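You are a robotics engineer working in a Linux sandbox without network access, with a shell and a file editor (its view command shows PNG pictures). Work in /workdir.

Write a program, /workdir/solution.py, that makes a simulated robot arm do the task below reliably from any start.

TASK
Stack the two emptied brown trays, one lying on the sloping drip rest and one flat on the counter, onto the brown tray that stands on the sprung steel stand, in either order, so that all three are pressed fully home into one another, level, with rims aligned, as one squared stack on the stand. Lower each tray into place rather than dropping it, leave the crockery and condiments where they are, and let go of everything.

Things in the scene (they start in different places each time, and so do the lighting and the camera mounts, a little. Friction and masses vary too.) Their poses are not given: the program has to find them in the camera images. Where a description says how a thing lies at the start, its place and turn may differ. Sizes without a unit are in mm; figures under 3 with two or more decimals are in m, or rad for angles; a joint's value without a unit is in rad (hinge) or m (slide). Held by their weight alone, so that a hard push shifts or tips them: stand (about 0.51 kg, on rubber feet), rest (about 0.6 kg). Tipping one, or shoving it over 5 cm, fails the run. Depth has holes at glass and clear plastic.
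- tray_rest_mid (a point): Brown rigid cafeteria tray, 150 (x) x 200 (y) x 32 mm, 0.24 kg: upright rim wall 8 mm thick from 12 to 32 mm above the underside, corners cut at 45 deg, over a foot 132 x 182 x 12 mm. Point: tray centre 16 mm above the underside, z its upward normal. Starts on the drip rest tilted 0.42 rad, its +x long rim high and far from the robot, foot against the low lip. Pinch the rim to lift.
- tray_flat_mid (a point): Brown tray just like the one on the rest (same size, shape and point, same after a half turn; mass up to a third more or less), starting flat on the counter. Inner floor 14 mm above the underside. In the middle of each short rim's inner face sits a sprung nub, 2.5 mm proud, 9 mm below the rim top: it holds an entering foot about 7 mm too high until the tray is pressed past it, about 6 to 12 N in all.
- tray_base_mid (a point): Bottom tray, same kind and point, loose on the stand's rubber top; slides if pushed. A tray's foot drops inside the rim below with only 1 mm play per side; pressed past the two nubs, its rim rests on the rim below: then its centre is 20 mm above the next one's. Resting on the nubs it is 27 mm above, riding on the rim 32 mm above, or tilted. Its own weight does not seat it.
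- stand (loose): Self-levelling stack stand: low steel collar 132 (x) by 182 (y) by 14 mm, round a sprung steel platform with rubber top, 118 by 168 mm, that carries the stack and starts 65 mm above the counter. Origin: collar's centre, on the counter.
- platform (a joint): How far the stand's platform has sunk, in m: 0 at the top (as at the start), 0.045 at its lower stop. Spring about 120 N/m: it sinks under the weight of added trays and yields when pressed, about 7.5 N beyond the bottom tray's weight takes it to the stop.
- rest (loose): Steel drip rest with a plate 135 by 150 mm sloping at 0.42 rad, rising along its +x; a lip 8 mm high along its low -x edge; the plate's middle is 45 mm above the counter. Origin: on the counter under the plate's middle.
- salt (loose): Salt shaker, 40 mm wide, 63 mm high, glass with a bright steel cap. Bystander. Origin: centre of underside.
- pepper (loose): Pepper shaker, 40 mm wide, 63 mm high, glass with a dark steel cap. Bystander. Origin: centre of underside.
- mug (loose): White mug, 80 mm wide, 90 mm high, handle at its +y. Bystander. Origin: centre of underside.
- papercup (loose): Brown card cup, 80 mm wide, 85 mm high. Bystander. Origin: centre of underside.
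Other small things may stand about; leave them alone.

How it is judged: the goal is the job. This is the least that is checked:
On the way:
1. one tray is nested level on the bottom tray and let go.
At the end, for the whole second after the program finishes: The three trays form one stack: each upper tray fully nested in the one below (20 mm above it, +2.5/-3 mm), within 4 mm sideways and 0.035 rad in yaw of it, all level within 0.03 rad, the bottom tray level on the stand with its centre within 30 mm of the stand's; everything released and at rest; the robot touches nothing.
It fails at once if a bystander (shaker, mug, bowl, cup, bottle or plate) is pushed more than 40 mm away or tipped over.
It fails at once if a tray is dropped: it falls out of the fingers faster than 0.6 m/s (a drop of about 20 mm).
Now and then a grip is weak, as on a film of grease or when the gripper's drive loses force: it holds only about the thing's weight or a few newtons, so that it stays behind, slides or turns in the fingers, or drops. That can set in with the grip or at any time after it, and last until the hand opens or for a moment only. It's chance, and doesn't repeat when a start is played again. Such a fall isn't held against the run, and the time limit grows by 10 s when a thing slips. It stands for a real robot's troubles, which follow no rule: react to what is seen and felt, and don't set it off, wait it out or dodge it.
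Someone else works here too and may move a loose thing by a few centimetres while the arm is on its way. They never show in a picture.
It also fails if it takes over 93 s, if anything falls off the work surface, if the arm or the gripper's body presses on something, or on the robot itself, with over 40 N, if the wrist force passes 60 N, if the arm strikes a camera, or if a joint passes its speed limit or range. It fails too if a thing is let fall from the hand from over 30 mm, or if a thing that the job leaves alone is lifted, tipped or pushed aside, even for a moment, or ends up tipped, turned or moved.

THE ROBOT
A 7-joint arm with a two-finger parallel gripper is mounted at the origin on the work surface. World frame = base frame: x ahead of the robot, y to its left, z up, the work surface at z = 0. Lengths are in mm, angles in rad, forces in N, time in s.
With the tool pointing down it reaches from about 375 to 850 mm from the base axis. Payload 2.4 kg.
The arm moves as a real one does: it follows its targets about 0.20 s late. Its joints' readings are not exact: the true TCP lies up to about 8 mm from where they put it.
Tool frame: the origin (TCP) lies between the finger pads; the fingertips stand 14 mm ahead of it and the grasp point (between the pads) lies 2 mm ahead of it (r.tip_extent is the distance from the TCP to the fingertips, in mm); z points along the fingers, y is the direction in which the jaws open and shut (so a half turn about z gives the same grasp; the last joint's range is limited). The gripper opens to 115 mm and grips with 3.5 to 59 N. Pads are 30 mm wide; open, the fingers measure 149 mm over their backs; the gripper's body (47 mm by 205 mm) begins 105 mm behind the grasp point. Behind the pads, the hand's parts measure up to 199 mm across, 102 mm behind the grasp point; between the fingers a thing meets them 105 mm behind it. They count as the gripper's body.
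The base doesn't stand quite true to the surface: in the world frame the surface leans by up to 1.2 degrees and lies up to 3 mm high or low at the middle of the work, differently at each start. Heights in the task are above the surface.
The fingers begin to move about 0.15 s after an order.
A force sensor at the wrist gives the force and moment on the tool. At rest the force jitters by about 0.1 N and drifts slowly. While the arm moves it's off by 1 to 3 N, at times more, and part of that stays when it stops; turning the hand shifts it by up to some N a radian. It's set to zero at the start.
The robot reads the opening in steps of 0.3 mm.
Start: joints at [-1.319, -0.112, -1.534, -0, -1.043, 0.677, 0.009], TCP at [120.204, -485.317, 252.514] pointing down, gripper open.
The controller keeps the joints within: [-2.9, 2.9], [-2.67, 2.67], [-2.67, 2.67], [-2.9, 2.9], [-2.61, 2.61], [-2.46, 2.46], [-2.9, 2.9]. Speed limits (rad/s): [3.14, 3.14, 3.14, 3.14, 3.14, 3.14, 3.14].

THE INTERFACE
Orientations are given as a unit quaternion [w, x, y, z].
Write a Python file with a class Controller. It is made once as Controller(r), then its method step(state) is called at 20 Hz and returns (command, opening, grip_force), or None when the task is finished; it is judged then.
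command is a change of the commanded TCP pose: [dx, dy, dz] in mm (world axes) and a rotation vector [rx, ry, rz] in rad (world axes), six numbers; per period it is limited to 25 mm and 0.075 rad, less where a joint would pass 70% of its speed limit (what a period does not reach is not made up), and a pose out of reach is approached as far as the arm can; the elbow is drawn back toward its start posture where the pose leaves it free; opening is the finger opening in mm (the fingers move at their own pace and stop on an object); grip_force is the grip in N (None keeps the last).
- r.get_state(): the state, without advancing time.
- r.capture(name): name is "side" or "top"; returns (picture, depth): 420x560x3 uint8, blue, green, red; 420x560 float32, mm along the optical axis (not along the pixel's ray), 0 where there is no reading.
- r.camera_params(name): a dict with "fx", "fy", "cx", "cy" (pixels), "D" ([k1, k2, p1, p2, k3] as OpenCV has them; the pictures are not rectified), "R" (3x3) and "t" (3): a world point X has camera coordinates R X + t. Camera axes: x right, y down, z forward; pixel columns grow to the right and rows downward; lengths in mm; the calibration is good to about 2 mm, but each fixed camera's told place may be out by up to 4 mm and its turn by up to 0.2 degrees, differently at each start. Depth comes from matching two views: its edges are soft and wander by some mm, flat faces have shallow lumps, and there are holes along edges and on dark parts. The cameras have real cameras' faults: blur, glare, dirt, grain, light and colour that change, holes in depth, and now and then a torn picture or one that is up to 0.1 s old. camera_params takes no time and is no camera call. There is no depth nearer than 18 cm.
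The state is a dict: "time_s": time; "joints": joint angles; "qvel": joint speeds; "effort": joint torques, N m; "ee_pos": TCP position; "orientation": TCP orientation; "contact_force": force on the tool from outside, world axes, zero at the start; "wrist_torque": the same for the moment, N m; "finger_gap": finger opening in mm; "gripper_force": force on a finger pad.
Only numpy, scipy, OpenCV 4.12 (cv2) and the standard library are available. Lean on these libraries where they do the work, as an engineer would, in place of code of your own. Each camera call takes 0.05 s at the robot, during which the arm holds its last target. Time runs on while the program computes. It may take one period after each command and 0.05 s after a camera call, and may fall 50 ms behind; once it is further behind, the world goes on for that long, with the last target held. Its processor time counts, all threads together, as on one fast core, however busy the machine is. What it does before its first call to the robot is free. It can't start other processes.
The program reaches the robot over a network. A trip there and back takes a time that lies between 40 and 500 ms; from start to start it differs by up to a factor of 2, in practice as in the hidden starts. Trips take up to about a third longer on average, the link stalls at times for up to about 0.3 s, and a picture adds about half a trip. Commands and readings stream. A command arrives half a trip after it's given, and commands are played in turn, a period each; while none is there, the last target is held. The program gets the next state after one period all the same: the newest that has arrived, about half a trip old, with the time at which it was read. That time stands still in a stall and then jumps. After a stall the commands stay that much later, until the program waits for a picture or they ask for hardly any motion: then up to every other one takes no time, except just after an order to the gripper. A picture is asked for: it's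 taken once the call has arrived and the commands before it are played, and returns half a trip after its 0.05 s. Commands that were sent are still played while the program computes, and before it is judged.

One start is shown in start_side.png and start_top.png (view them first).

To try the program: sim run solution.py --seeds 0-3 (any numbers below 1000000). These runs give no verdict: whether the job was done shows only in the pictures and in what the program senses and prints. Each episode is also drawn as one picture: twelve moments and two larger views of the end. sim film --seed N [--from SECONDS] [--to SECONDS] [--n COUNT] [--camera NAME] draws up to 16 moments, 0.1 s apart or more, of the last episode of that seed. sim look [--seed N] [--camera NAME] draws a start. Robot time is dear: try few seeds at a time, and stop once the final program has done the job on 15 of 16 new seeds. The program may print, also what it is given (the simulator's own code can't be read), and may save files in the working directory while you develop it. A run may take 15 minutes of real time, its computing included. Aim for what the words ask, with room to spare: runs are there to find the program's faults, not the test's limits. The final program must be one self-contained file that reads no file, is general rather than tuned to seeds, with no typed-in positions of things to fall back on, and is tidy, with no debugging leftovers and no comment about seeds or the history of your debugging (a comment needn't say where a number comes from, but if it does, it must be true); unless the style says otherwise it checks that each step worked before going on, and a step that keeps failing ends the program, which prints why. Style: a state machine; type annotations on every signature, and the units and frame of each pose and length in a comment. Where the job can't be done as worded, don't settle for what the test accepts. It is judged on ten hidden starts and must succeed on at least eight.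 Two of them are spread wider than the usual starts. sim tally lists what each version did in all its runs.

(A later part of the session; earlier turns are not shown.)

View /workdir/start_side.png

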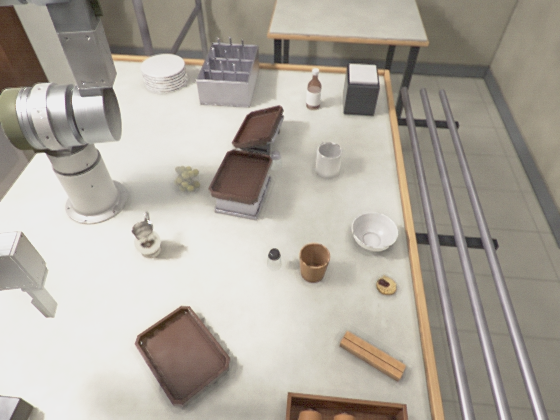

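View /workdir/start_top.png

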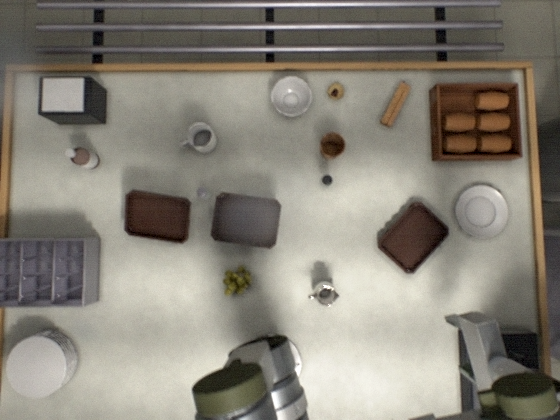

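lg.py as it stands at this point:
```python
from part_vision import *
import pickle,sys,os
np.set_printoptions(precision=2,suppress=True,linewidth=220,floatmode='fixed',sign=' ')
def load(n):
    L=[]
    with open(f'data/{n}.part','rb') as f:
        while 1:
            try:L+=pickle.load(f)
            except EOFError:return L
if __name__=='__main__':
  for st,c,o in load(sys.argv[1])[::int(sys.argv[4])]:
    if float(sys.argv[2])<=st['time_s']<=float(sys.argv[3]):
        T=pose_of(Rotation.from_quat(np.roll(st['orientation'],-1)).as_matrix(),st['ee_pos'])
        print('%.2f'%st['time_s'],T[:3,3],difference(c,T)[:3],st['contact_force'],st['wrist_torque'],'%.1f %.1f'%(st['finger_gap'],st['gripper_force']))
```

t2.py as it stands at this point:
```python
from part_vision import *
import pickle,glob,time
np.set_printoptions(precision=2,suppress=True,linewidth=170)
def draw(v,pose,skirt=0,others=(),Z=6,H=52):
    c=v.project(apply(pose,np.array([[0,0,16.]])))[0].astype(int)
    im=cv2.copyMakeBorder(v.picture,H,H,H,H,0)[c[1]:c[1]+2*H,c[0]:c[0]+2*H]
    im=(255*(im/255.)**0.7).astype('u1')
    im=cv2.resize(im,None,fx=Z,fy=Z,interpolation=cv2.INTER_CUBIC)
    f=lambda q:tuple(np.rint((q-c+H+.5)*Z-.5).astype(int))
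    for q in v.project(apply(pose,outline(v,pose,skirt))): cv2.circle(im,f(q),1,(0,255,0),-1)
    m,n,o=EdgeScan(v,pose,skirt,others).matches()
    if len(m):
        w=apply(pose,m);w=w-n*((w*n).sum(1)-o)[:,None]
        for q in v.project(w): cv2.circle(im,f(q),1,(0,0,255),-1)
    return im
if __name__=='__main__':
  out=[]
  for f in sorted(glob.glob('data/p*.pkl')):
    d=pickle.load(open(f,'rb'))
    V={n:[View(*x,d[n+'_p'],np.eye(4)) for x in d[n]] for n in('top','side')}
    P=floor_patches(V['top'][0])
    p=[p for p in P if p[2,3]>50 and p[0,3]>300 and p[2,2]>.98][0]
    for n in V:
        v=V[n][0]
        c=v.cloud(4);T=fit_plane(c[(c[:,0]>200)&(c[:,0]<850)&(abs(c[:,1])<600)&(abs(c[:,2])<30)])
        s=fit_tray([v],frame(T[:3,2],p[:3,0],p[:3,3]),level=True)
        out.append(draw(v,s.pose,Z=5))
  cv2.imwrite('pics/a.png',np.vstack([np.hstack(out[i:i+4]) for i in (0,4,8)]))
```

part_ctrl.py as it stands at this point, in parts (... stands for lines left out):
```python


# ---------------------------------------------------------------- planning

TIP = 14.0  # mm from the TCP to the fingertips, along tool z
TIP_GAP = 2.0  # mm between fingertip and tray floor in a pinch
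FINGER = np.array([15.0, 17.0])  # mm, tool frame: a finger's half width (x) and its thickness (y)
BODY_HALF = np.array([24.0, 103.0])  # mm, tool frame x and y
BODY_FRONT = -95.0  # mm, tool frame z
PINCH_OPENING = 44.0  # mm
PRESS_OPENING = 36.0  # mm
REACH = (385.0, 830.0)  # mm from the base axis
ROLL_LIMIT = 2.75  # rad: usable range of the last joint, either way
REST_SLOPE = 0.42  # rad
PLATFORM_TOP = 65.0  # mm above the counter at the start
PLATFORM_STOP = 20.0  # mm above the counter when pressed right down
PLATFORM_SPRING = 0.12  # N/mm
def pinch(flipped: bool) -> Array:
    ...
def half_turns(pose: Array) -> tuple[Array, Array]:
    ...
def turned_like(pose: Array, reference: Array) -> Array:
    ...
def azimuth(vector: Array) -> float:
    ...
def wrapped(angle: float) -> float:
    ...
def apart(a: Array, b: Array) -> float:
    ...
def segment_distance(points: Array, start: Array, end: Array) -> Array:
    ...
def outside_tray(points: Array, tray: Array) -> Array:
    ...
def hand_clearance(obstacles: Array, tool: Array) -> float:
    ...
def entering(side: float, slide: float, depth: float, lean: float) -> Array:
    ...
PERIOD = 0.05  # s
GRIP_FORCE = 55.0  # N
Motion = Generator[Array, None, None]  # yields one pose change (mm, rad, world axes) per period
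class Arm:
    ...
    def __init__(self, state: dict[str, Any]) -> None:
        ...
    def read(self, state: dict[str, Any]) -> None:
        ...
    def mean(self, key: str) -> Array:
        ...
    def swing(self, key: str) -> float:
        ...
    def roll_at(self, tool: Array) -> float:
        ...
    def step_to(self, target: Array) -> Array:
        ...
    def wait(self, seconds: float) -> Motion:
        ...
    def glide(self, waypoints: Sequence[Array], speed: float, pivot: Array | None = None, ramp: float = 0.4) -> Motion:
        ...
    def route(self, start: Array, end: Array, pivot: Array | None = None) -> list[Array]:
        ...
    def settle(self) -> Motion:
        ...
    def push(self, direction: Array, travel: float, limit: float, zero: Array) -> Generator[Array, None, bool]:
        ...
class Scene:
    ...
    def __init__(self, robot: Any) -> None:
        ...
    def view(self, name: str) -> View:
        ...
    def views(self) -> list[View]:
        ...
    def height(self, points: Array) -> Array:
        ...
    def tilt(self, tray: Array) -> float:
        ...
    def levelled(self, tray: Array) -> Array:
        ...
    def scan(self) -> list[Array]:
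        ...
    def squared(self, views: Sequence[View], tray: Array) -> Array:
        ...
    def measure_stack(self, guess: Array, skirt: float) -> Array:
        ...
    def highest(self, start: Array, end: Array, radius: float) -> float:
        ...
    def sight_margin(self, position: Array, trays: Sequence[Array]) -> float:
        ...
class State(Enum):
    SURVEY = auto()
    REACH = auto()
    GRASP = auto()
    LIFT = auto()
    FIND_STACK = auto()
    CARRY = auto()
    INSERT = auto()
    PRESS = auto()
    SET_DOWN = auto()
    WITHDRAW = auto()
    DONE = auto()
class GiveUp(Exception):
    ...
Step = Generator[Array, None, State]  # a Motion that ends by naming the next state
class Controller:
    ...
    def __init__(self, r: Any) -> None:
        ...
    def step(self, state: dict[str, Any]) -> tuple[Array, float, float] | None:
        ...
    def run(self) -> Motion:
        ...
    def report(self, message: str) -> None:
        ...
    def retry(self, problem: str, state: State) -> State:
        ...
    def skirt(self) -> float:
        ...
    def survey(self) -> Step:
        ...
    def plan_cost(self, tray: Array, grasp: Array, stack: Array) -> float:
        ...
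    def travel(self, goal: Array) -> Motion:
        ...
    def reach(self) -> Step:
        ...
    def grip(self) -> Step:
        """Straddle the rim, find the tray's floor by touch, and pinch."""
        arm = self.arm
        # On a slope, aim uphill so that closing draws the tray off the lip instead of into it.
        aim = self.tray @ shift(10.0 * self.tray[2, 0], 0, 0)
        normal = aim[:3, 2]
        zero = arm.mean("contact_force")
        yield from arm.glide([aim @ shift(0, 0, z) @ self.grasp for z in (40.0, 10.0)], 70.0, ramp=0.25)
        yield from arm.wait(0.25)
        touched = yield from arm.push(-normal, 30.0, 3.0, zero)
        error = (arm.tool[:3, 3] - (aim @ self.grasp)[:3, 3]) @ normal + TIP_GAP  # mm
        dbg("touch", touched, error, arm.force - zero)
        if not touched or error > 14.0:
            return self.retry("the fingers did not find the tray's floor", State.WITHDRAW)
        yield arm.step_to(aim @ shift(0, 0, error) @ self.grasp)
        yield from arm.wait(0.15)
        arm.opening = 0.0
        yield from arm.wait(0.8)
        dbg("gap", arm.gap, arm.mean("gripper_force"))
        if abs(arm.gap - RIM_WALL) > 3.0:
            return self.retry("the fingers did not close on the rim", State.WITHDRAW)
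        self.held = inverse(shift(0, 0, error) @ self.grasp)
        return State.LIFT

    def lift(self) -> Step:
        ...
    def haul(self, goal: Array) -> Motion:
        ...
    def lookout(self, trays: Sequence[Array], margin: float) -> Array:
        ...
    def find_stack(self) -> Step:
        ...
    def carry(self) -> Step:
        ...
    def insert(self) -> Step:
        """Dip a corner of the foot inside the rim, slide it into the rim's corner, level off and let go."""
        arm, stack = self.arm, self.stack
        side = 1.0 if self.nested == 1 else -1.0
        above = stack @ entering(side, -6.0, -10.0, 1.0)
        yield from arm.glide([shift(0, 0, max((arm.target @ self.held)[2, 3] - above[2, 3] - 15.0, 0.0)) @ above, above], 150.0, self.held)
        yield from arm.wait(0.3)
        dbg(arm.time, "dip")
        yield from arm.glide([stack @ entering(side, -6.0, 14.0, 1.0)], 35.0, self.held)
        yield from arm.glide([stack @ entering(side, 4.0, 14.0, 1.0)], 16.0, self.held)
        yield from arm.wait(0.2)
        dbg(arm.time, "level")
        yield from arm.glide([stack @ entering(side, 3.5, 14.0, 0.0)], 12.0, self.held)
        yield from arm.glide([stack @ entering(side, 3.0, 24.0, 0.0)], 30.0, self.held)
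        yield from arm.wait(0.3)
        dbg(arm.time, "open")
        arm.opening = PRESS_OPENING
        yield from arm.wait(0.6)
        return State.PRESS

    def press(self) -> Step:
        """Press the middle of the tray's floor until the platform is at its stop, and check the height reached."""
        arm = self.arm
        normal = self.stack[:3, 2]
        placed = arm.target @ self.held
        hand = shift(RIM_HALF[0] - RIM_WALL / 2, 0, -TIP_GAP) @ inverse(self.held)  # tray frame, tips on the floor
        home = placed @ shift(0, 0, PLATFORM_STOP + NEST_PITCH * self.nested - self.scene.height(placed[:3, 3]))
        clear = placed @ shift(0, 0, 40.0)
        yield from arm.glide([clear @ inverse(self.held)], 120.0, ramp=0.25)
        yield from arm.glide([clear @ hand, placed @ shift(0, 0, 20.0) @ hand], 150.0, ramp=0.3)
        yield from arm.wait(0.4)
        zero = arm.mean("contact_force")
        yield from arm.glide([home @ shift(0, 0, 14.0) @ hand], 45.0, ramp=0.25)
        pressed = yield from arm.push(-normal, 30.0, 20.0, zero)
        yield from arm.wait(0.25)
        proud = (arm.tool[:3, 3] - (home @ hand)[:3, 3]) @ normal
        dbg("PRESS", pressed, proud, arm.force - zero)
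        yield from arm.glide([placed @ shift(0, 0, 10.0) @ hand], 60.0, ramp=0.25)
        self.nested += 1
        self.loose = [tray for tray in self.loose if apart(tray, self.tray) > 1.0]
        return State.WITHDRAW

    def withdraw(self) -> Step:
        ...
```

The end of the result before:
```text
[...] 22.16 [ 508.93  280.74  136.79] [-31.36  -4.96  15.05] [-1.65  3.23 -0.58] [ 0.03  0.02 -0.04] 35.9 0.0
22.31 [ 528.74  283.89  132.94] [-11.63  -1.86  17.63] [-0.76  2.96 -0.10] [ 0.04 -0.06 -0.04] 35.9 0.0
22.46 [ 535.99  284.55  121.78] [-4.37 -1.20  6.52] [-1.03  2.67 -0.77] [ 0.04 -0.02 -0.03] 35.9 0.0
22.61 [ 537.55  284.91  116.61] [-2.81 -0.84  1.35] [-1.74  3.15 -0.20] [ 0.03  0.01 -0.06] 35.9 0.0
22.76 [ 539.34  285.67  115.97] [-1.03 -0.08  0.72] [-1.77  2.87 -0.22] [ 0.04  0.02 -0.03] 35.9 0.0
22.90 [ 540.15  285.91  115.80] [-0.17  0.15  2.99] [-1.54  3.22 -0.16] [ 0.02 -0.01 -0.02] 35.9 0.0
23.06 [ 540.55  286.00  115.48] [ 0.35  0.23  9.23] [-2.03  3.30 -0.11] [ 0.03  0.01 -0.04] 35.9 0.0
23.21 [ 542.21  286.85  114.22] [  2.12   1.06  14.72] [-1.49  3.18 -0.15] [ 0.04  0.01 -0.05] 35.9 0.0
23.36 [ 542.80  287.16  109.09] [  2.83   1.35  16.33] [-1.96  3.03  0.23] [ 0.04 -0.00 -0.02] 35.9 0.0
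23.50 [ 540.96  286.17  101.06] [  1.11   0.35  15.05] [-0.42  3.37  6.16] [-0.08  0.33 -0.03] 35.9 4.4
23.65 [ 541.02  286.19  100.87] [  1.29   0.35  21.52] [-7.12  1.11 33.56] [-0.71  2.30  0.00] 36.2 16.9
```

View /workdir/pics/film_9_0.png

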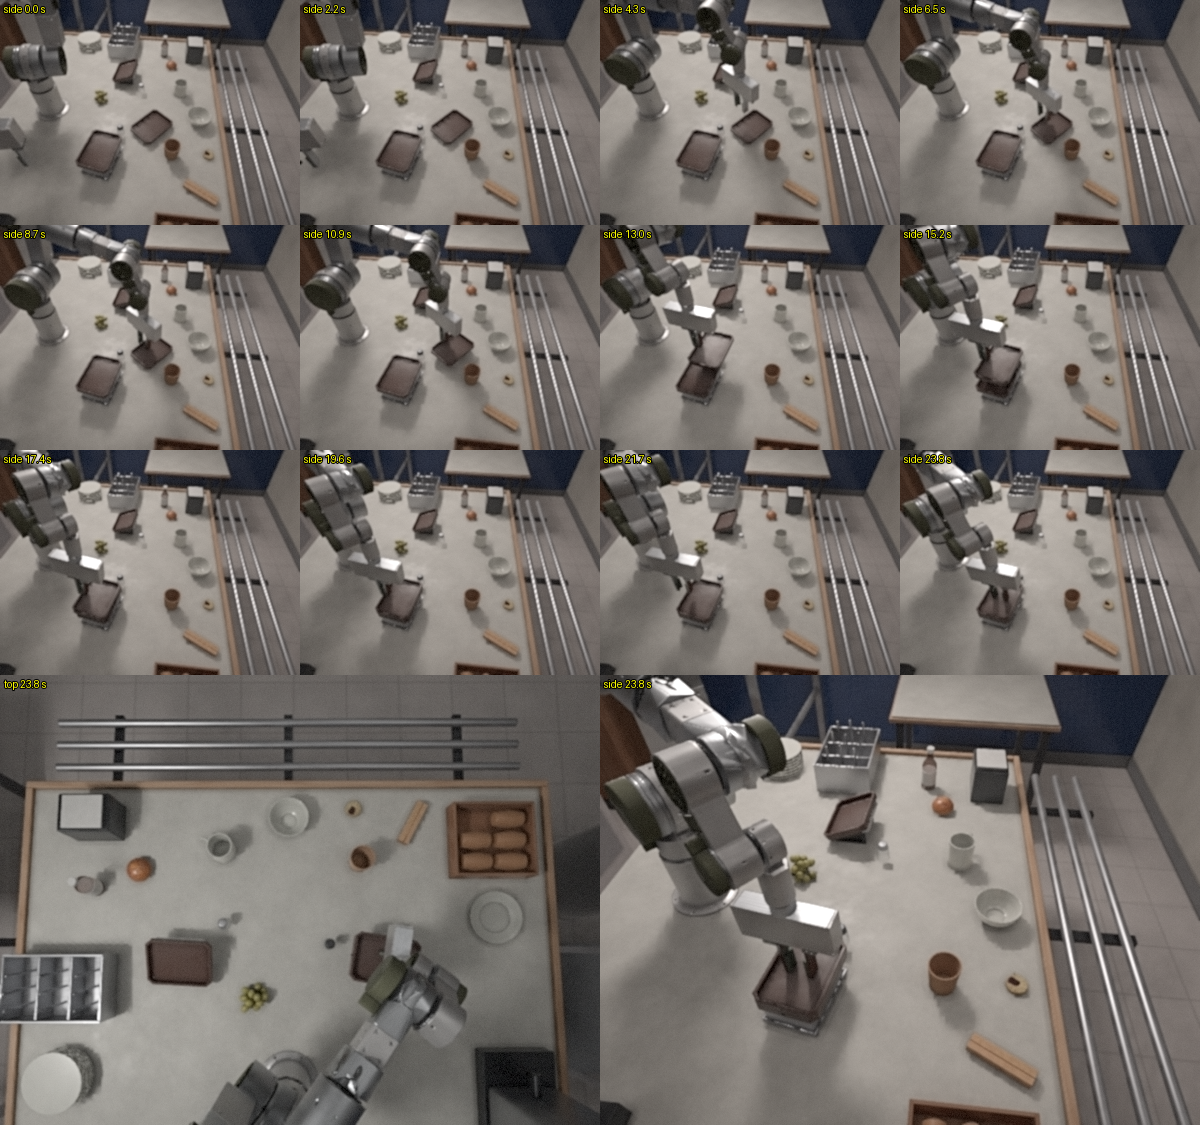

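```bash
cd /workdir; sim film --seed 0 --from 16 --to 23.8 --n 4 --camera side; sim film --seed 1 --from 16 --to 23.8 --n 4 --camera side; python3 lg.py r12482 23.2 24 1; ls pics
```

```text
picture: /workdir/pics/part_0_0.png
picture: /workdir/pics/part_1_1.png
23.21 [ 542.21  286.85  114.22] [  2.12   1.06  14.72] [-1.49  3.18 -0.15] [ 0.04  0.01 -0.05] 35.9 0.0
23.25 [ 542.91  287.21  113.53] [  2.86   1.42  16.27] [-1.72  2.93  0.11] [ 0.05  0.00 -0.04] 35.9 0.0
23.30 [ 543.41  287.44  112.06] [  3.40   1.64  17.05] [-1.36  3.36  0.62] [ 0.04 -0.03 -0.03] 35.9 0.0
23.36 [ 542.80  287.16  109.09] [  2.83   1.35  16.33] [-1.96  3.03  0.23] [ 0.04 -0.00 -0.02] 35.9 0.0
23.40 [ 541.96  286.73  106.52] [  2.04   0.92  16.01] [-1.88  2.72 -0.34] [ 0.05  0.04 -0.06] 35.9 0.0
23.46 [ 541.09  286.24  103.07] [  1.20   0.42  14.81] [-2.01  3.11 -0.41] [ 0.03  0.02 -0.02] 35.9 0.0
23.50 [ 540.96  286.17  101.06] [  1.11   0.35  15.05] [-0.42  3.37  6.16] [-0.08  0.33 -0.03] 35.9 4.4
23.56 [ 540.99  286.18  100.97] [  1.18   0.35  17.21] [-3.98  2.41 17.03] [-0.32  1.02 -0.03] 35.9 8.7
23.61 [ 541.01  286.20  100.91] [  1.24   0.36  19.40] [-5.45  1.35 26.14] [-0.66  1.72  0.00] 36.2 13.2
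23.65 [ 541.02  286.19  100.87] [  1.29   0.35  21.52] [-7.12  1.11 33.56] [-0.71  2.30  0.00] 36.2 16.9
23.70 [ 541.03  286.21  100.81] [  1.33   0.36  23.26] [-8.12  0.09 42.09] [-1.04  2.85  0.04] 36.2 21.2
a.png
b.png
film_7_0.png
film_9_0.png
film_9_1.png
part_0_0.png
part_1_1.png
```

View /workdir/pics/part_0_0.png

View /workdir/pics/part_1_1.png

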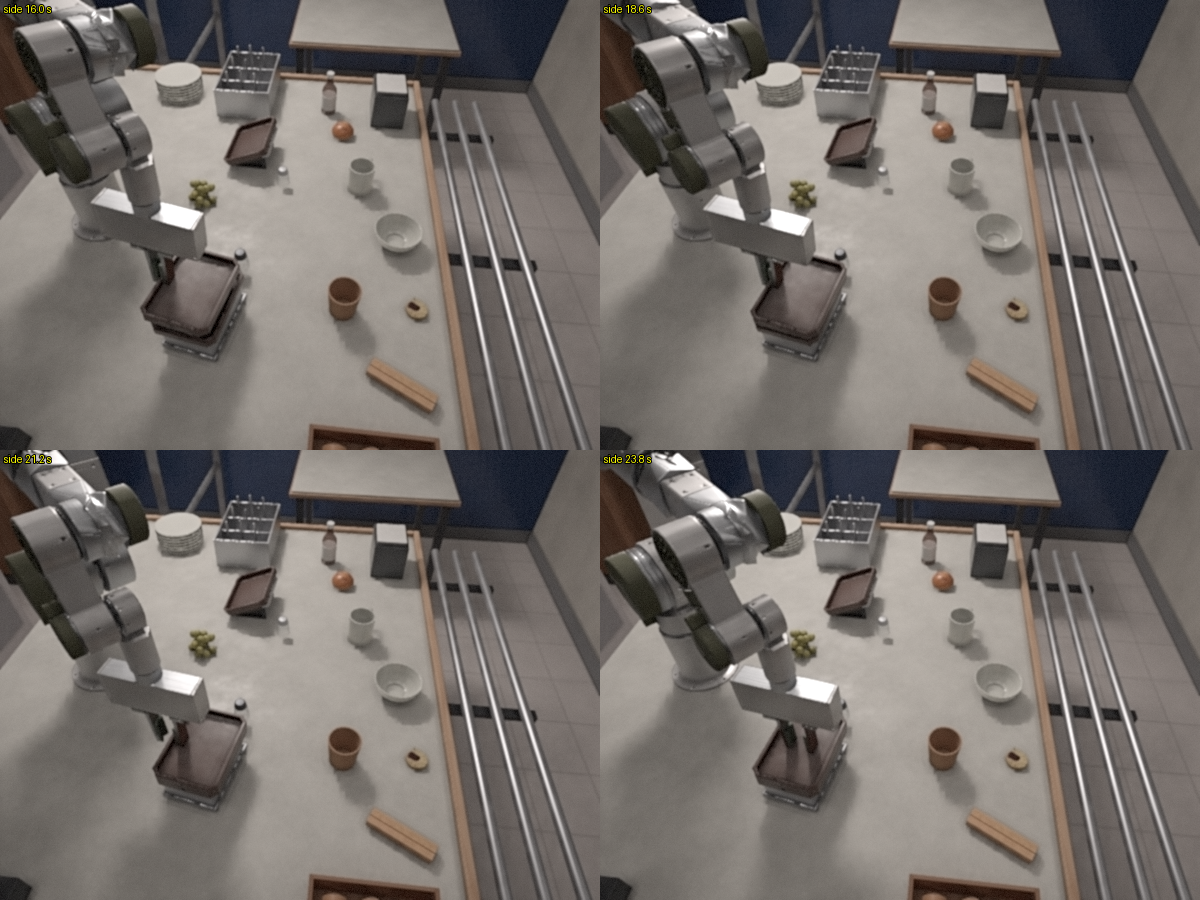

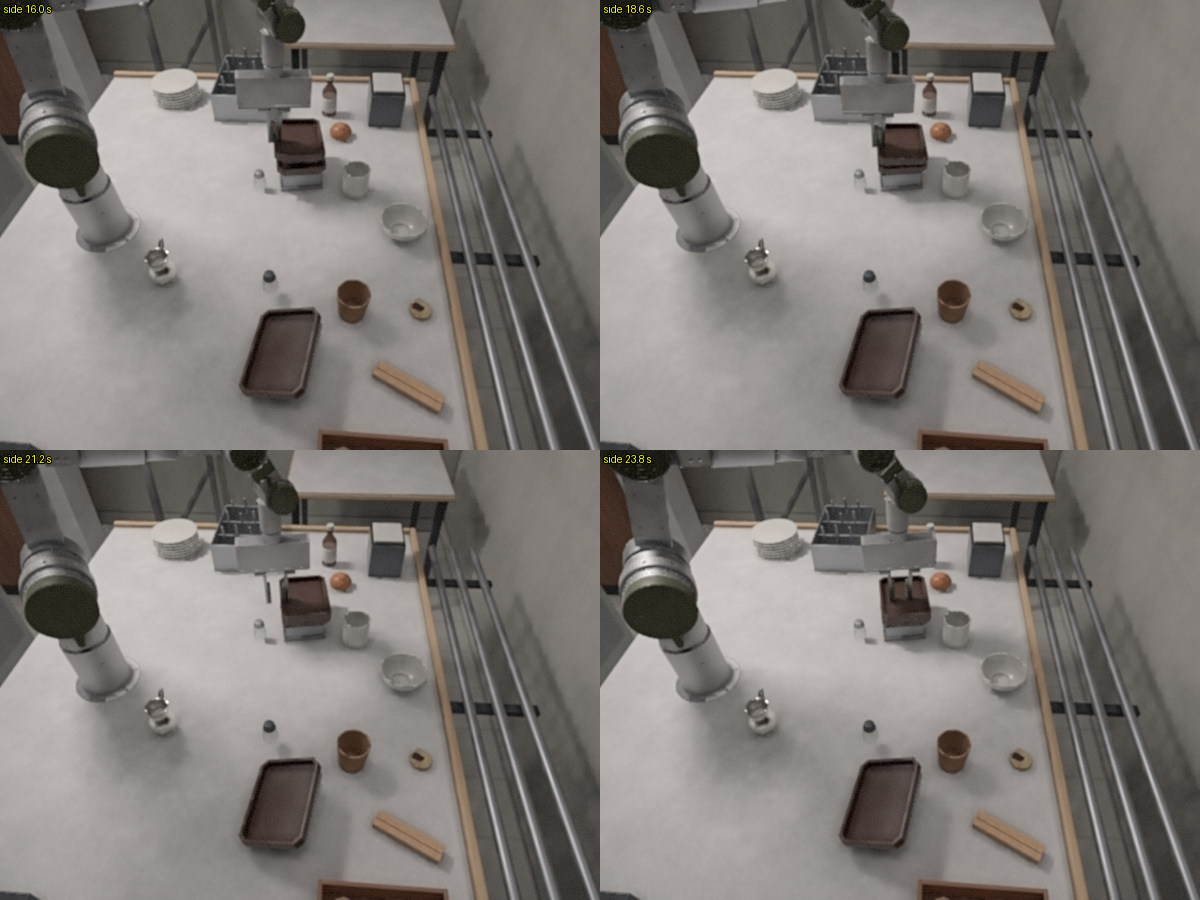

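```bash
cd /workdir; cat > ed.py <<'E'
def edit(f,*pairs):
    s=open(f).read()
    for p in pairs:
        if len(p)==2:
            assert s.count(p[0])==1,(s.count(p[0]),p[0]); s=s.replace(*p)
        else:
            a=s.index(p[0]); b=s.index(p[1],a) if p[1] else len(s); s=s[:a]+p[2]+s[b:]
    open(f,'w').write(s)
E
python3 - <<'E'
from ed import edit
edit('part_ctrl.py',
("        yield arm.step_to(aim @ shift(0, 0, error) @ self.grasp)","        arm.opening = 0.0",
'''        # Joint friction swallows a small step back, so overshoot until the tips are seen to rise.
        floor = arm.tool[:3, 3] @ normal
        yield arm.step_to(aim @ shift(0, 0, error + 3.0) @ self.grasp)
        until = arm.time + 1.2
        while arm.tool[:3, 3] @ normal < floor + 0.8 and arm.time < until:
            yield np.zeros(6)
        yield arm.step_to(aim @ shift(0, 0, error) @ self.grasp)
'''),
('''dbg("gap", arm.gap, arm.mean("gripper_force"))''','''dbg("gap", arm.gap, arm.mean("gripper_force"), arm.tool[:3, 3] @ normal - floor)'''),
("TIP_GAP = 2.0","TIP_GAP = 2.5"),
('        dbg(arm.time, "dip")','        dbg(arm.time, "open")','''        dbg(arm.time, "dip")
        zero = arm.mean("contact_force")
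        yield from arm.glide([stack @ entering(side, -6.0, 3.0, 1.0)], 35.0, self.held, 0.2)
        yield from arm.push(-stack[:3, 2], 11.0, 1.5, zero)
        depth = (stack @ entering(side, -6.0, 0.0, 1.0) - arm.tool @ self.held)[2, 3]
        dbg("depth", depth, arm.force - zero)
        yield arm.step_to(stack @ entering(side, -6.0, depth + 0.5, 1.0) @ inverse(self.held))
        yield from arm.glide([stack @ entering(side, 4.0, depth + 0.5, 1.0)], 18.0, self.held, 0.2)
        yield from arm.wait(0.3)
        dbg(arm.time, "level", arm.force - zero)
        yield from arm.glide([stack @ entering(side, 3.5, 6.0, 0.0)], 6.0, self.held)
        yield from arm.wait(0.2)
        yield from arm.push(-stack[:3, 2], 5.0, 1.5, zero)
        dbg(arm.force - zero)
'''),
("        home = placed @","        self.nested += 1",'''        clear = placed @ shift(0, 0, 36.0)
        yield from arm.glide([clear @ inverse(self.held)], 120.0, ramp=0.25)
        yield from arm.glide([clear @ hand, placed @ shift(0, 0, 12.0) @ hand], 150.0, ramp=0.3)
        yield from arm.wait(0.5)
        zero = arm.mean("contact_force")
        pressed = yield from arm.push(-normal, 80.0, 20.0, zero)
        yield from arm.wait(0.25)
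        dbg("PRESS", pressed, self.scene.height((arm.tool @ inverse(hand))[:3, 3]), arm.force - zero)
        yield from arm.glide([placed @ shift(0, 0, 10.0) @ hand], 60.0, ramp=0.25)
'''))
E
cat part_vision.py part_ctrl.py part_dev.py > dev.py; time sim run dev.py --seeds 0-1
```

```text
seed 0: ran (62.6 s, 0.74 s of it while the program computed)
  peaks (forces smoothed over 0.04 s; joint_speed as a share of its limit): {'wrist_N': 31.82, 'joint_speed': 0.45}
  printed:
    0.0 SURVEY
    /workdir/data/r33600
    tray [589.825 -80.86    1.843] -0.754 0.0 2.455
    tray [ 375.061 -295.431   65.066] 64.986 0.0 2.974
    tray [385.723 335.414  52.367] 44.677 0.42 3.066
    stack [ 375.107 -295.346   65.35 ] 65.269 2.973 side [ 5.185  1.883  0.494 -0.     0.    -0.003] True
    0.875 REACH
    plan 1.005 115.036 0.986
    rim 1.0
    5.233 GRASP
    touch True -2.898 [-0.448  0.269  4.691]
    gap 7.749 54.996 3.497
    10.142 LIFT
    11.083 CARRY
    stack rim 0.995
    held [ 8.9   -7.742 -0.662 -0.017 -0.005 -0.004] 0.87 0.545 0.157 0.976
    held [ 8.728 -7.29  -0.816 -0.    -0.    -0.006] 0.874 0.545 0.157 0.978
    14.675 INSERT
    16.183 dip
    depth 8.857 [-0.499  0.015  1.861]
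    18.942 level [-1.13  -1.152  0.285]
    [0.379 2.17  1.53 ]
    20.433 open
    21.033 PRESS
    PRESS True 75.369 [-3.911  3.802 31.698]
    28.133 WITHDRAW
    29.542 SURVEY
    tray [ 379.329 -290.421   76.394] 76.335 0.0 2.974
    tray [385.727 335.349  52.267] 44.622 0.42 3.069
    stack [ 379.123 -291.729   75.87 ] 75.826 2.974 side [-0.831  0.031 -0.604 -0.     0.    -0.005] True
    PUSHED [ 3.329  4.363 10.476  0.    -0.     0.   ]
    30.542 REACH
    plan 1.477 115.189 0.986
    rim 1.0
    35.35 GRASP
    touch True -0.491 [-1.759 -0.305  4.446]
    gap 7.749 54.998 2.742
    39.667 LIFT
    40.608 CARRY
    stack rim 0.986
    held [ 8.773  3.904  1.347  0.    -0.012 -0.006] 0.874 0.607 0.148 0.956
    held [ 8.471  3.904  1.297 -0.    -0.    -0.004] 0.874 0.607 0.148 0.975
    46.008 INSERT
    47.517 dip
    depth 9.161 [-0.072  0.675  1.933]
    50.317 level [-1.425  3.292  0.495]
    [-0.082  0.872  1.874]
    52.108 open
    52.708 PRESS
    PRESS True 95.199 [-2.926  2.633 25.946]
    57.867 WITHDRAW
    59.258 SURVEY
    tray [ 383.409 -291.457   95.943] 95.895 0.0 2.969
    stack [ 382.415 -297.141   95.845] 95.865 2.969 side [ 0.641  8.055  0.046 -0.     0.    -0.004] True
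    PUSHED [ 4.104 -4.547 20.04  -0.    -0.    -0.004]
     60.1 s  done: three trays nested on the stand
seed 1: ran (62.63 s, 0.82 s of it while the program computed)
  peaks (forces smoothed over 0.04 s; joint_speed as a share of its limit): {'wrist_N': 24.44, 'joint_speed': 0.44}
  printed:
    0.0 SURVEY
    /workdir/data/r12482
    tray [ 560.354 -368.667   38.948] 45.129 0.42 3.002
    tray [539.87  291.671  61.05 ] 65.186 0.0 0.154
    tray [415.535  60.855  -2.721] -0.176 0.0 1.491
    stack [539.883 291.584  61.529] 65.665 0.153 side [-3.795  7.54   1.692  0.    -0.     0.002] True
    0.983 REACH
    plan 1.056 33.097 0.988
    rim 0.976
    5.15 GRASP
    touch True 2.751 [-0.232 -0.329  3.157]
    gap 7.749 55.004 3.443
    9.35 LIFT
    10.292 CARRY
    stack rim 0.983
    held [ 4.105  7.346  2.459 -0.012  0.006 -0.01 ] 0.814 0.554 0.203 0.98
    held [ 4.049  6.73   2.532  0.     0.    -0.005] 0.814 0.536 0.234 0.987
    14.517 INSERT
    16.125 dip
    depth 8.056 [ 0.212 -0.24   2.424]
    18.825 level [-0.767 -1.594  0.499]
    [-0.206  2.533  1.901]
    20.425 open
    21.017 PRESS
    PRESS True 76.825 [-4.385 -2.403 23.836]
    27.775 WITHDRAW
    29.275 SURVEY
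    tray [ 560.515 -368.899   38.472] 44.768 0.42 3.003
    tray [543.053 299.23   73.229] 77.339 0.0 0.151
    stack [543.778 297.566  73.067] 77.196 0.152 side [-0.118  0.834 -0.108 -0.     0.    -0.004] True
    PUSHED [ 4.566  5.377 11.59   0.     0.    -0.001]
    30.025 REACH
    plan 2.123 120.486 0.988
    rim 1.0
    35.55 GRASP
    touch True 1.99 [-1.544  0.213  5.113]
    gap 7.749 55.001 3.488
    39.442 LIFT
    40.392 CARRY
    stack rim 1.0
    held [ 6.779 13.762  1.327 -0.007 -0.004 -0.063] 0.838 0.536 0.205 0.99
    held [ 6.578 13.287  1.328  0.    -0.    -0.059] 0.838 0.518 0.213 1.0
    45.867 INSERT
    47.433 dip
    depth 7.729 [-0.045  0.418  2.579]
    50.083 level [-2.396  2.374  0.864]
    [ 0.49  -0.815  1.532]
    51.833 open
    52.433 PRESS
    PRESS True 96.353 [-3.52  -1.741 23.128]
    58.025 WITHDRAW
    59.575 SURVEY
    tray [547.615 292.726  91.93 ] 96.068 0.0 0.209
    stack [547.012 291.366  92.048] 96.18 0.191 side [-0.042 -0.475 -0.645  0.    -0.     0.008] True
    PUSHED [ 1.926 -6.514 19.053  0.    -0.     0.039]
     60.3 s  done: three trays nested on the stand
seed 0 drawn, picture: /workdir/pics/film_11_0.png
seed 1 drawn, picture: /workdir/pics/film_11_1.png
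2 run

real	1m11.203s
user	0m0.018s
sys	0m0.014s
```

```bash
cd /workdir; cat > t4.py <<'E'
from t2 import *
import sys
rows=[]
def mk(d):
    v=View.__new__(View);v.__dict__=d;return v
for n in sys.argv[1:]:
    d=pickle.load(open(f'data/{n}.pkl','rb'));row=[]
    for vs,g,p,o in d['keep'][-2:]:
        row+=[draw(mk(v),p,0,o,Z=4,H=62) for v in vs[:2]]
    rows.append(np.hstack(row));row=[]
    ts=[t for t in sorted({t for t,_,_ in d['pics']}) if sum(1 for a in d['pics'] if a[0]==t)>=5][-2:]
    for t in ts:
        V={c:View(*x,d['par'][c],np.eye(4)) for tt,c,x in d['pics'] if tt==t}
        p=max(find_trays(V['top']),key=lambda p:p[2,3]);sk=20*(1+ts.index(t))
        p=frame(UP,p[:3,0],p[:3,3])
        row+=[draw(V[c],fit_tray([V[c]],p,sk,True).pose,sk,Z=4,H=62) for c in V]
    rows.append(np.hstack(row))
cv2.imwrite('pics/a.png',np.vstack(rows))
E
python3 t4.py r33600 r12482; python3 lg.py r12482 36 46 3
```

View /workdir/pics/a.png

```text
36.14 [ 596.15 -373.24  137.70] [-9.29  1.96 14.41] [-1.29  0.10  0.43] [ 0.12  0.46  0.00] 43.9 0.0
36.28 [ 600.19 -373.50  130.15] [-9.31  2.27 16.53] [-1.21  0.46 -0.23] [ 0.11  0.46  0.02] 43.9 0.0
36.43 [ 604.67 -374.56  121.19] [-8.03  1.64 15.17] [-0.96 -0.48 -0.22] [ 0.10  0.47  0.02] 43.9 0.0
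36.59 [ 608.70 -375.55  111.56] [-4.41  0.71  6.53] [-1.40 -0.17 -0.46] [ 0.09  0.47  0.01] 43.9 0.0
36.74 [ 610.67 -375.86  105.67] [-2.44  0.41  0.63] [-0.96  0.02 -0.30] [ 0.12  0.49  0.01] 43.9 0.0
36.89 [ 612.17 -376.48  105.38] [-1.29 -0.17  1.17] [-1.40 -0.17 -0.07] [ 0.10  0.47 -0.00] 43.9 0.0
37.04 [ 612.74 -376.33  105.20] [-1.24  0.05  2.24] [-1.19 -0.24  0.04] [ 0.09  0.46  0.01] 43.9 0.0
37.18 [ 613.11 -376.16  104.03] [-1.40  0.30  2.30] [-1.15  0.23 -0.12] [ 0.10  0.47 -0.00] 43.9 0.0
37.34 [ 613.61 -376.10  102.61] [-1.42  0.43  2.13] [-0.93  0.35 -0.23] [ 0.11  0.46  0.01] 43.9 0.0
37.49 [ 614.15 -376.13  101.36] [-1.40  0.47  2.13] [-0.86  0.17 -0.25] [ 0.11  0.48  0.01] 43.9 0.0
37.64 [ 614.68 -376.18  100.11] [-1.40  0.50  2.12] [-0.73  0.17 -0.26] [ 0.09  0.47 -0.02] 43.9 0.0
37.79 [ 615.21 -376.24   98.88] [-1.39  0.50  2.12] [-0.92  0.08 -0.27] [ 0.11  0.48  0.02] 43.9 0.0
37.94 [ 615.73 -376.31   97.64] [-1.39  0.51  2.13] [-1.25  0.41  0.03] [ 0.10  0.47  0.01] 43.9 0.0
38.09 [ 616.26 -376.39   96.40] [-1.39  0.50  2.13] [-1.17  0.27 -0.19] [ 0.11  0.47  0.03] 43.9 0.0
38.24 [ 616.77 -376.45   95.17] [ 1.72  0.08 -5.26] [-2.75  0.38  4.97] [ 0.12  0.56  0.02] 43.9 3.3
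38.38 [ 617.09 -376.63   95.19] [ 2.03 -0.09 -5.23] [-3.51  0.96  6.17] [ 0.27  0.73  0.05] 43.9 3.6
38.54 [ 617.06 -376.38   95.79] [ 2.01  0.15 -4.64] [-0.31  0.32 -0.79] [ 0.11  0.51  0.01] 43.9 0.0
38.69 [ 617.33 -376.39   99.51] [ 1.12  0.31  1.85] [-0.72  0.22 -0.02] [ 0.10  0.49 -0.00] 43.9 0.0
38.84 [ 616.88 -376.05   99.39] [ 0.67  0.65  1.73] [-1.39  0.12 -0.37] [ 0.11  0.52  0.02] 43.9 0.0
38.99 [ 617.20 -376.27   99.74] [ 0.98  0.43  2.08] [-0.71 -0.19  0.17] [ 0.09  0.48  0.02] 30.7 0.0
39.14 [ 616.18 -375.65   98.97] [-0.04  1.04  1.31] [-3.75  1.13  0.02] [ 0.24  0.95  0.05] 12.3 0.8
39.29 [ 616.36 -375.61   99.00] [ 0.14  1.09  1.34] [-2.11  0.61 -1.46] [ 0.22  0.93 -0.00] 7.7 55.0
39.44 [ 616.46 -375.70   98.78] [ 0.27  0.99  1.05] [-3.05  0.67  1.89] [ 0.27  0.79  0.04] 7.7 55.0
39.58 [ 616.43 -375.80   98.76] [ 1.29  0.74 -1.47] [-3.35  2.04  4.21] [ 0.46  0.70  0.13] 7.7 55.0
39.73 [ 616.28 -376.14   98.72] [ 3.96  0.01 -8.64] [-3.16  2.50  4.13] [ 0.51  0.66  0.08] 7.7 55.0
39.85 [ 615.36 -376.58   98.39] [  4.78  -0.67 -17.62] [-1.38  0.26  0.55] [ 0.15  0.59  0.01] 7.7 55.0
40.03 [ 611.94 -375.08  104.06] [  1.53   0.81 -20.71] [-0.79  0.07 -3.39] [ 0.19  0.63  0.03] 7.7 55.0
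40.19 [ 610.09 -374.62  109.76] [ -0.32   1.27 -20.71] [-1.29  0.39 -3.68] [ 0.15  0.62  0.01] 7.7 55.0
40.34 [ 607.93 -373.41  115.69] [ -2.48   2.48 -15.78] [-1.33  0.47 -3.93] [ 0.17  0.65  0.03] 7.7 55.0
40.49 [ 609.96 -375.36  126.06] [-1.71  0.70 -7.44] [-0.83 -0.11 -3.13] [ 0.10  0.52  0.01] 7.7 55.0
40.63 [ 609.83 -375.44  129.89] [ -7.60   1.43 -13.14] [-0.73  0.16 -3.32] [ 0.16  0.56  0.02] 7.7 55.0
40.78 [ 608.03 -378.46  135.40] [-16.30  -0.64 -20.06] [-2.22  0.32 -3.35] [ 0.03  0.67 -0.02] 7.7 55.0
40.94 [ 613.53 -379.35  144.64] [-14.86  -0.97 -19.21] [-2.12  0.30 -3.15] [ 0.14  0.50  0.02] 7.7 55.0
41.09 [ 622.85 -381.41  155.88] [-6.31 -2.92 -9.75] [-0.05  0.17 -2.68] [ 0.02  0.11  0.02] 7.7 55.0
41.24 [ 628.86 -381.79  161.67] [-0.33 -4.09 -3.99] [ 0.21 -0.16 -3.27] [ 0.02 -0.15  0.01] 7.7 55.0
41.39 [ 629.26 -381.18  163.55] [ -0.44 -15.15  -2.39] [-0.60  0.09 -3.38] [ 0.04 -0.19 -0.00] 7.7 55.0
41.54 [ 628.31 -379.89  165.78] [ -2.19 -47.66  -0.94] [-1.06 -0.62 -2.85] [-0.06 -0.19  0.01] 7.7 55.0
41.69 [ 629.00 -368.98  165.05] [ -0.94 -86.33  -2.81] [-0.93 -0.91 -3.78] [-0.16 -0.23  0.02] 7.7 55.0
41.84 [ 629.53 -338.63  165.46] [   2.39 -107.96   -3.63] [-0.15 -1.35 -4.08] [-0.09 -0.23  0.01] 7.7 55.0
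41.99 [ 630.56 -293.79  168.21] [   8.36 -114.26   -2.08] [-0.48  0.38 -3.79] [ 0.04 -0.22 -0.00] 7.7 55.0
42.14 [ 628.92 -242.97  170.31] [  13.62 -113.35   -1.20] [-0.75  0.47 -2.90] [ 0.12 -0.20  0.01] 7.7 55.0
42.28 [ 625.01 -194.67  171.96] [  18.31 -113.39   -0.76] [ 1.64 -0.04 -1.92] [ 0.18 -0.19 -0.02] 7.7 55.0
42.44 [ 618.29 -141.76  173.61] [  21.60 -107.00   -0.33] [ 0.39  0.60 -3.30] [ 0.20 -0.16 -0.02] 7.7 55.0
42.59 [610.04 -93.37 175.08] [  24.39 -103.07   -0.07] [ 0.76  1.86 -2.95] [ 0.24 -0.10 -0.02] 7.7 55.0
42.74 [600.31 -46.86 176.51] [ 26.38 -98.82   0.14] [ 0.47  2.40 -2.27] [ 0.27 -0.09 -0.02] 7.7 55.0
42.89 [589.52  -2.54 177.90] [ 27.54 -94.46   0.32] [ 0.64  2.27 -3.60] [ 0.28 -0.03 -0.03] 7.7 55.0
43.04 [ 578.03   39.69  179.23] [ 27.85 -89.91   0.44] [ 1.16  1.40 -3.11] [ 0.28  0.00 -0.04] 7.7 55.0
43.19 [ 566.13   80.34  180.50] [ 27.18 -84.72   0.49] [ 0.09  2.73 -3.79] [ 0.28  0.05 -0.04] 7.7 55.0
43.34 [ 554.29  118.58  181.73] [ 25.61 -79.85   0.51] [-0.63  2.52 -3.43] [ 0.27  0.09 -0.05] 7.7 55.0
43.48 [ 543.50  152.64  182.86] [ 23.78 -77.28   0.43] [-0.12  3.05 -2.93] [ 0.27  0.12 -0.03] 7.7 55.0
43.64 [ 532.04  188.35  183.10] [ 19.66 -71.45  -0.54] [ 0.53  2.71 -2.70] [ 0.23  0.14 -0.04] 7.7 55.0
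43.78 [ 522.11  218.18  184.80] [ 15.17 -70.22  -0.06] [-0.32  3.76 -2.67] [ 0.23  0.18 -0.04] 7.7 55.0
43.94 [ 512.66  249.49  186.07] [  9.09 -66.56  -0.00] [-0.95  3.16 -2.82] [ 0.17  0.26 -0.05] 7.7 55.0
44.08 [ 507.21  276.79  187.23] [  4.77 -66.01  -0.04] [-0.98  2.30 -3.23] [ 0.13  0.24 -0.03] 7.7 55.0
44.24 [ 502.93  306.09  188.41] [ -0.21 -58.26   0.17] [-1.87  3.21 -3.53] [ 0.11  0.26 -0.03] 7.7 55.0
44.38 [ 501.23  331.42  189.39] [ -2.78 -43.41   0.69] [-2.26  4.26 -3.41] [ 0.09  0.25 -0.05] 7.7 55.0
44.54 [ 501.06  355.28  189.96] [ -3.13 -21.42   1.17] [-1.47  3.61 -2.89] [ 0.12  0.24  0.00] 7.7 55.0
44.68 [ 501.39  367.93  190.08] [-2.81 -8.79  1.29] [-1.93  3.47 -4.28] [ 0.10  0.23 -0.02] 7.7 55.0
44.83 [ 502.46  373.80  190.15] [-1.73 -2.92  1.36] [-1.59  3.07 -3.56] [ 0.04  0.23 -0.01] 7.7 55.0
44.98 [ 503.21  375.43  189.26] [-0.98 -1.29  0.47] [-1.78  2.46 -3.59] [-0.02  0.23 -0.04] 7.7 55.0
45.13 [ 503.65  376.21  188.80] [-0.55 -0.51  0.01] [-1.83  2.74 -3.34] [ 0.00  0.25 -0.01] 7.7 55.0
45.28 [ 503.78  376.63  188.64] [-0.42 -0.09 -0.15] [-1.91  2.92 -3.13] [-0.03  0.22 -0.04] 7.7 55.0
45.98 [ 503.81  377.08  188.55] [ 0.36  1.06  0.11] [-1.89  2.73 -3.49] [-0.00  0.22 -0.03] 7.7 55.0
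```

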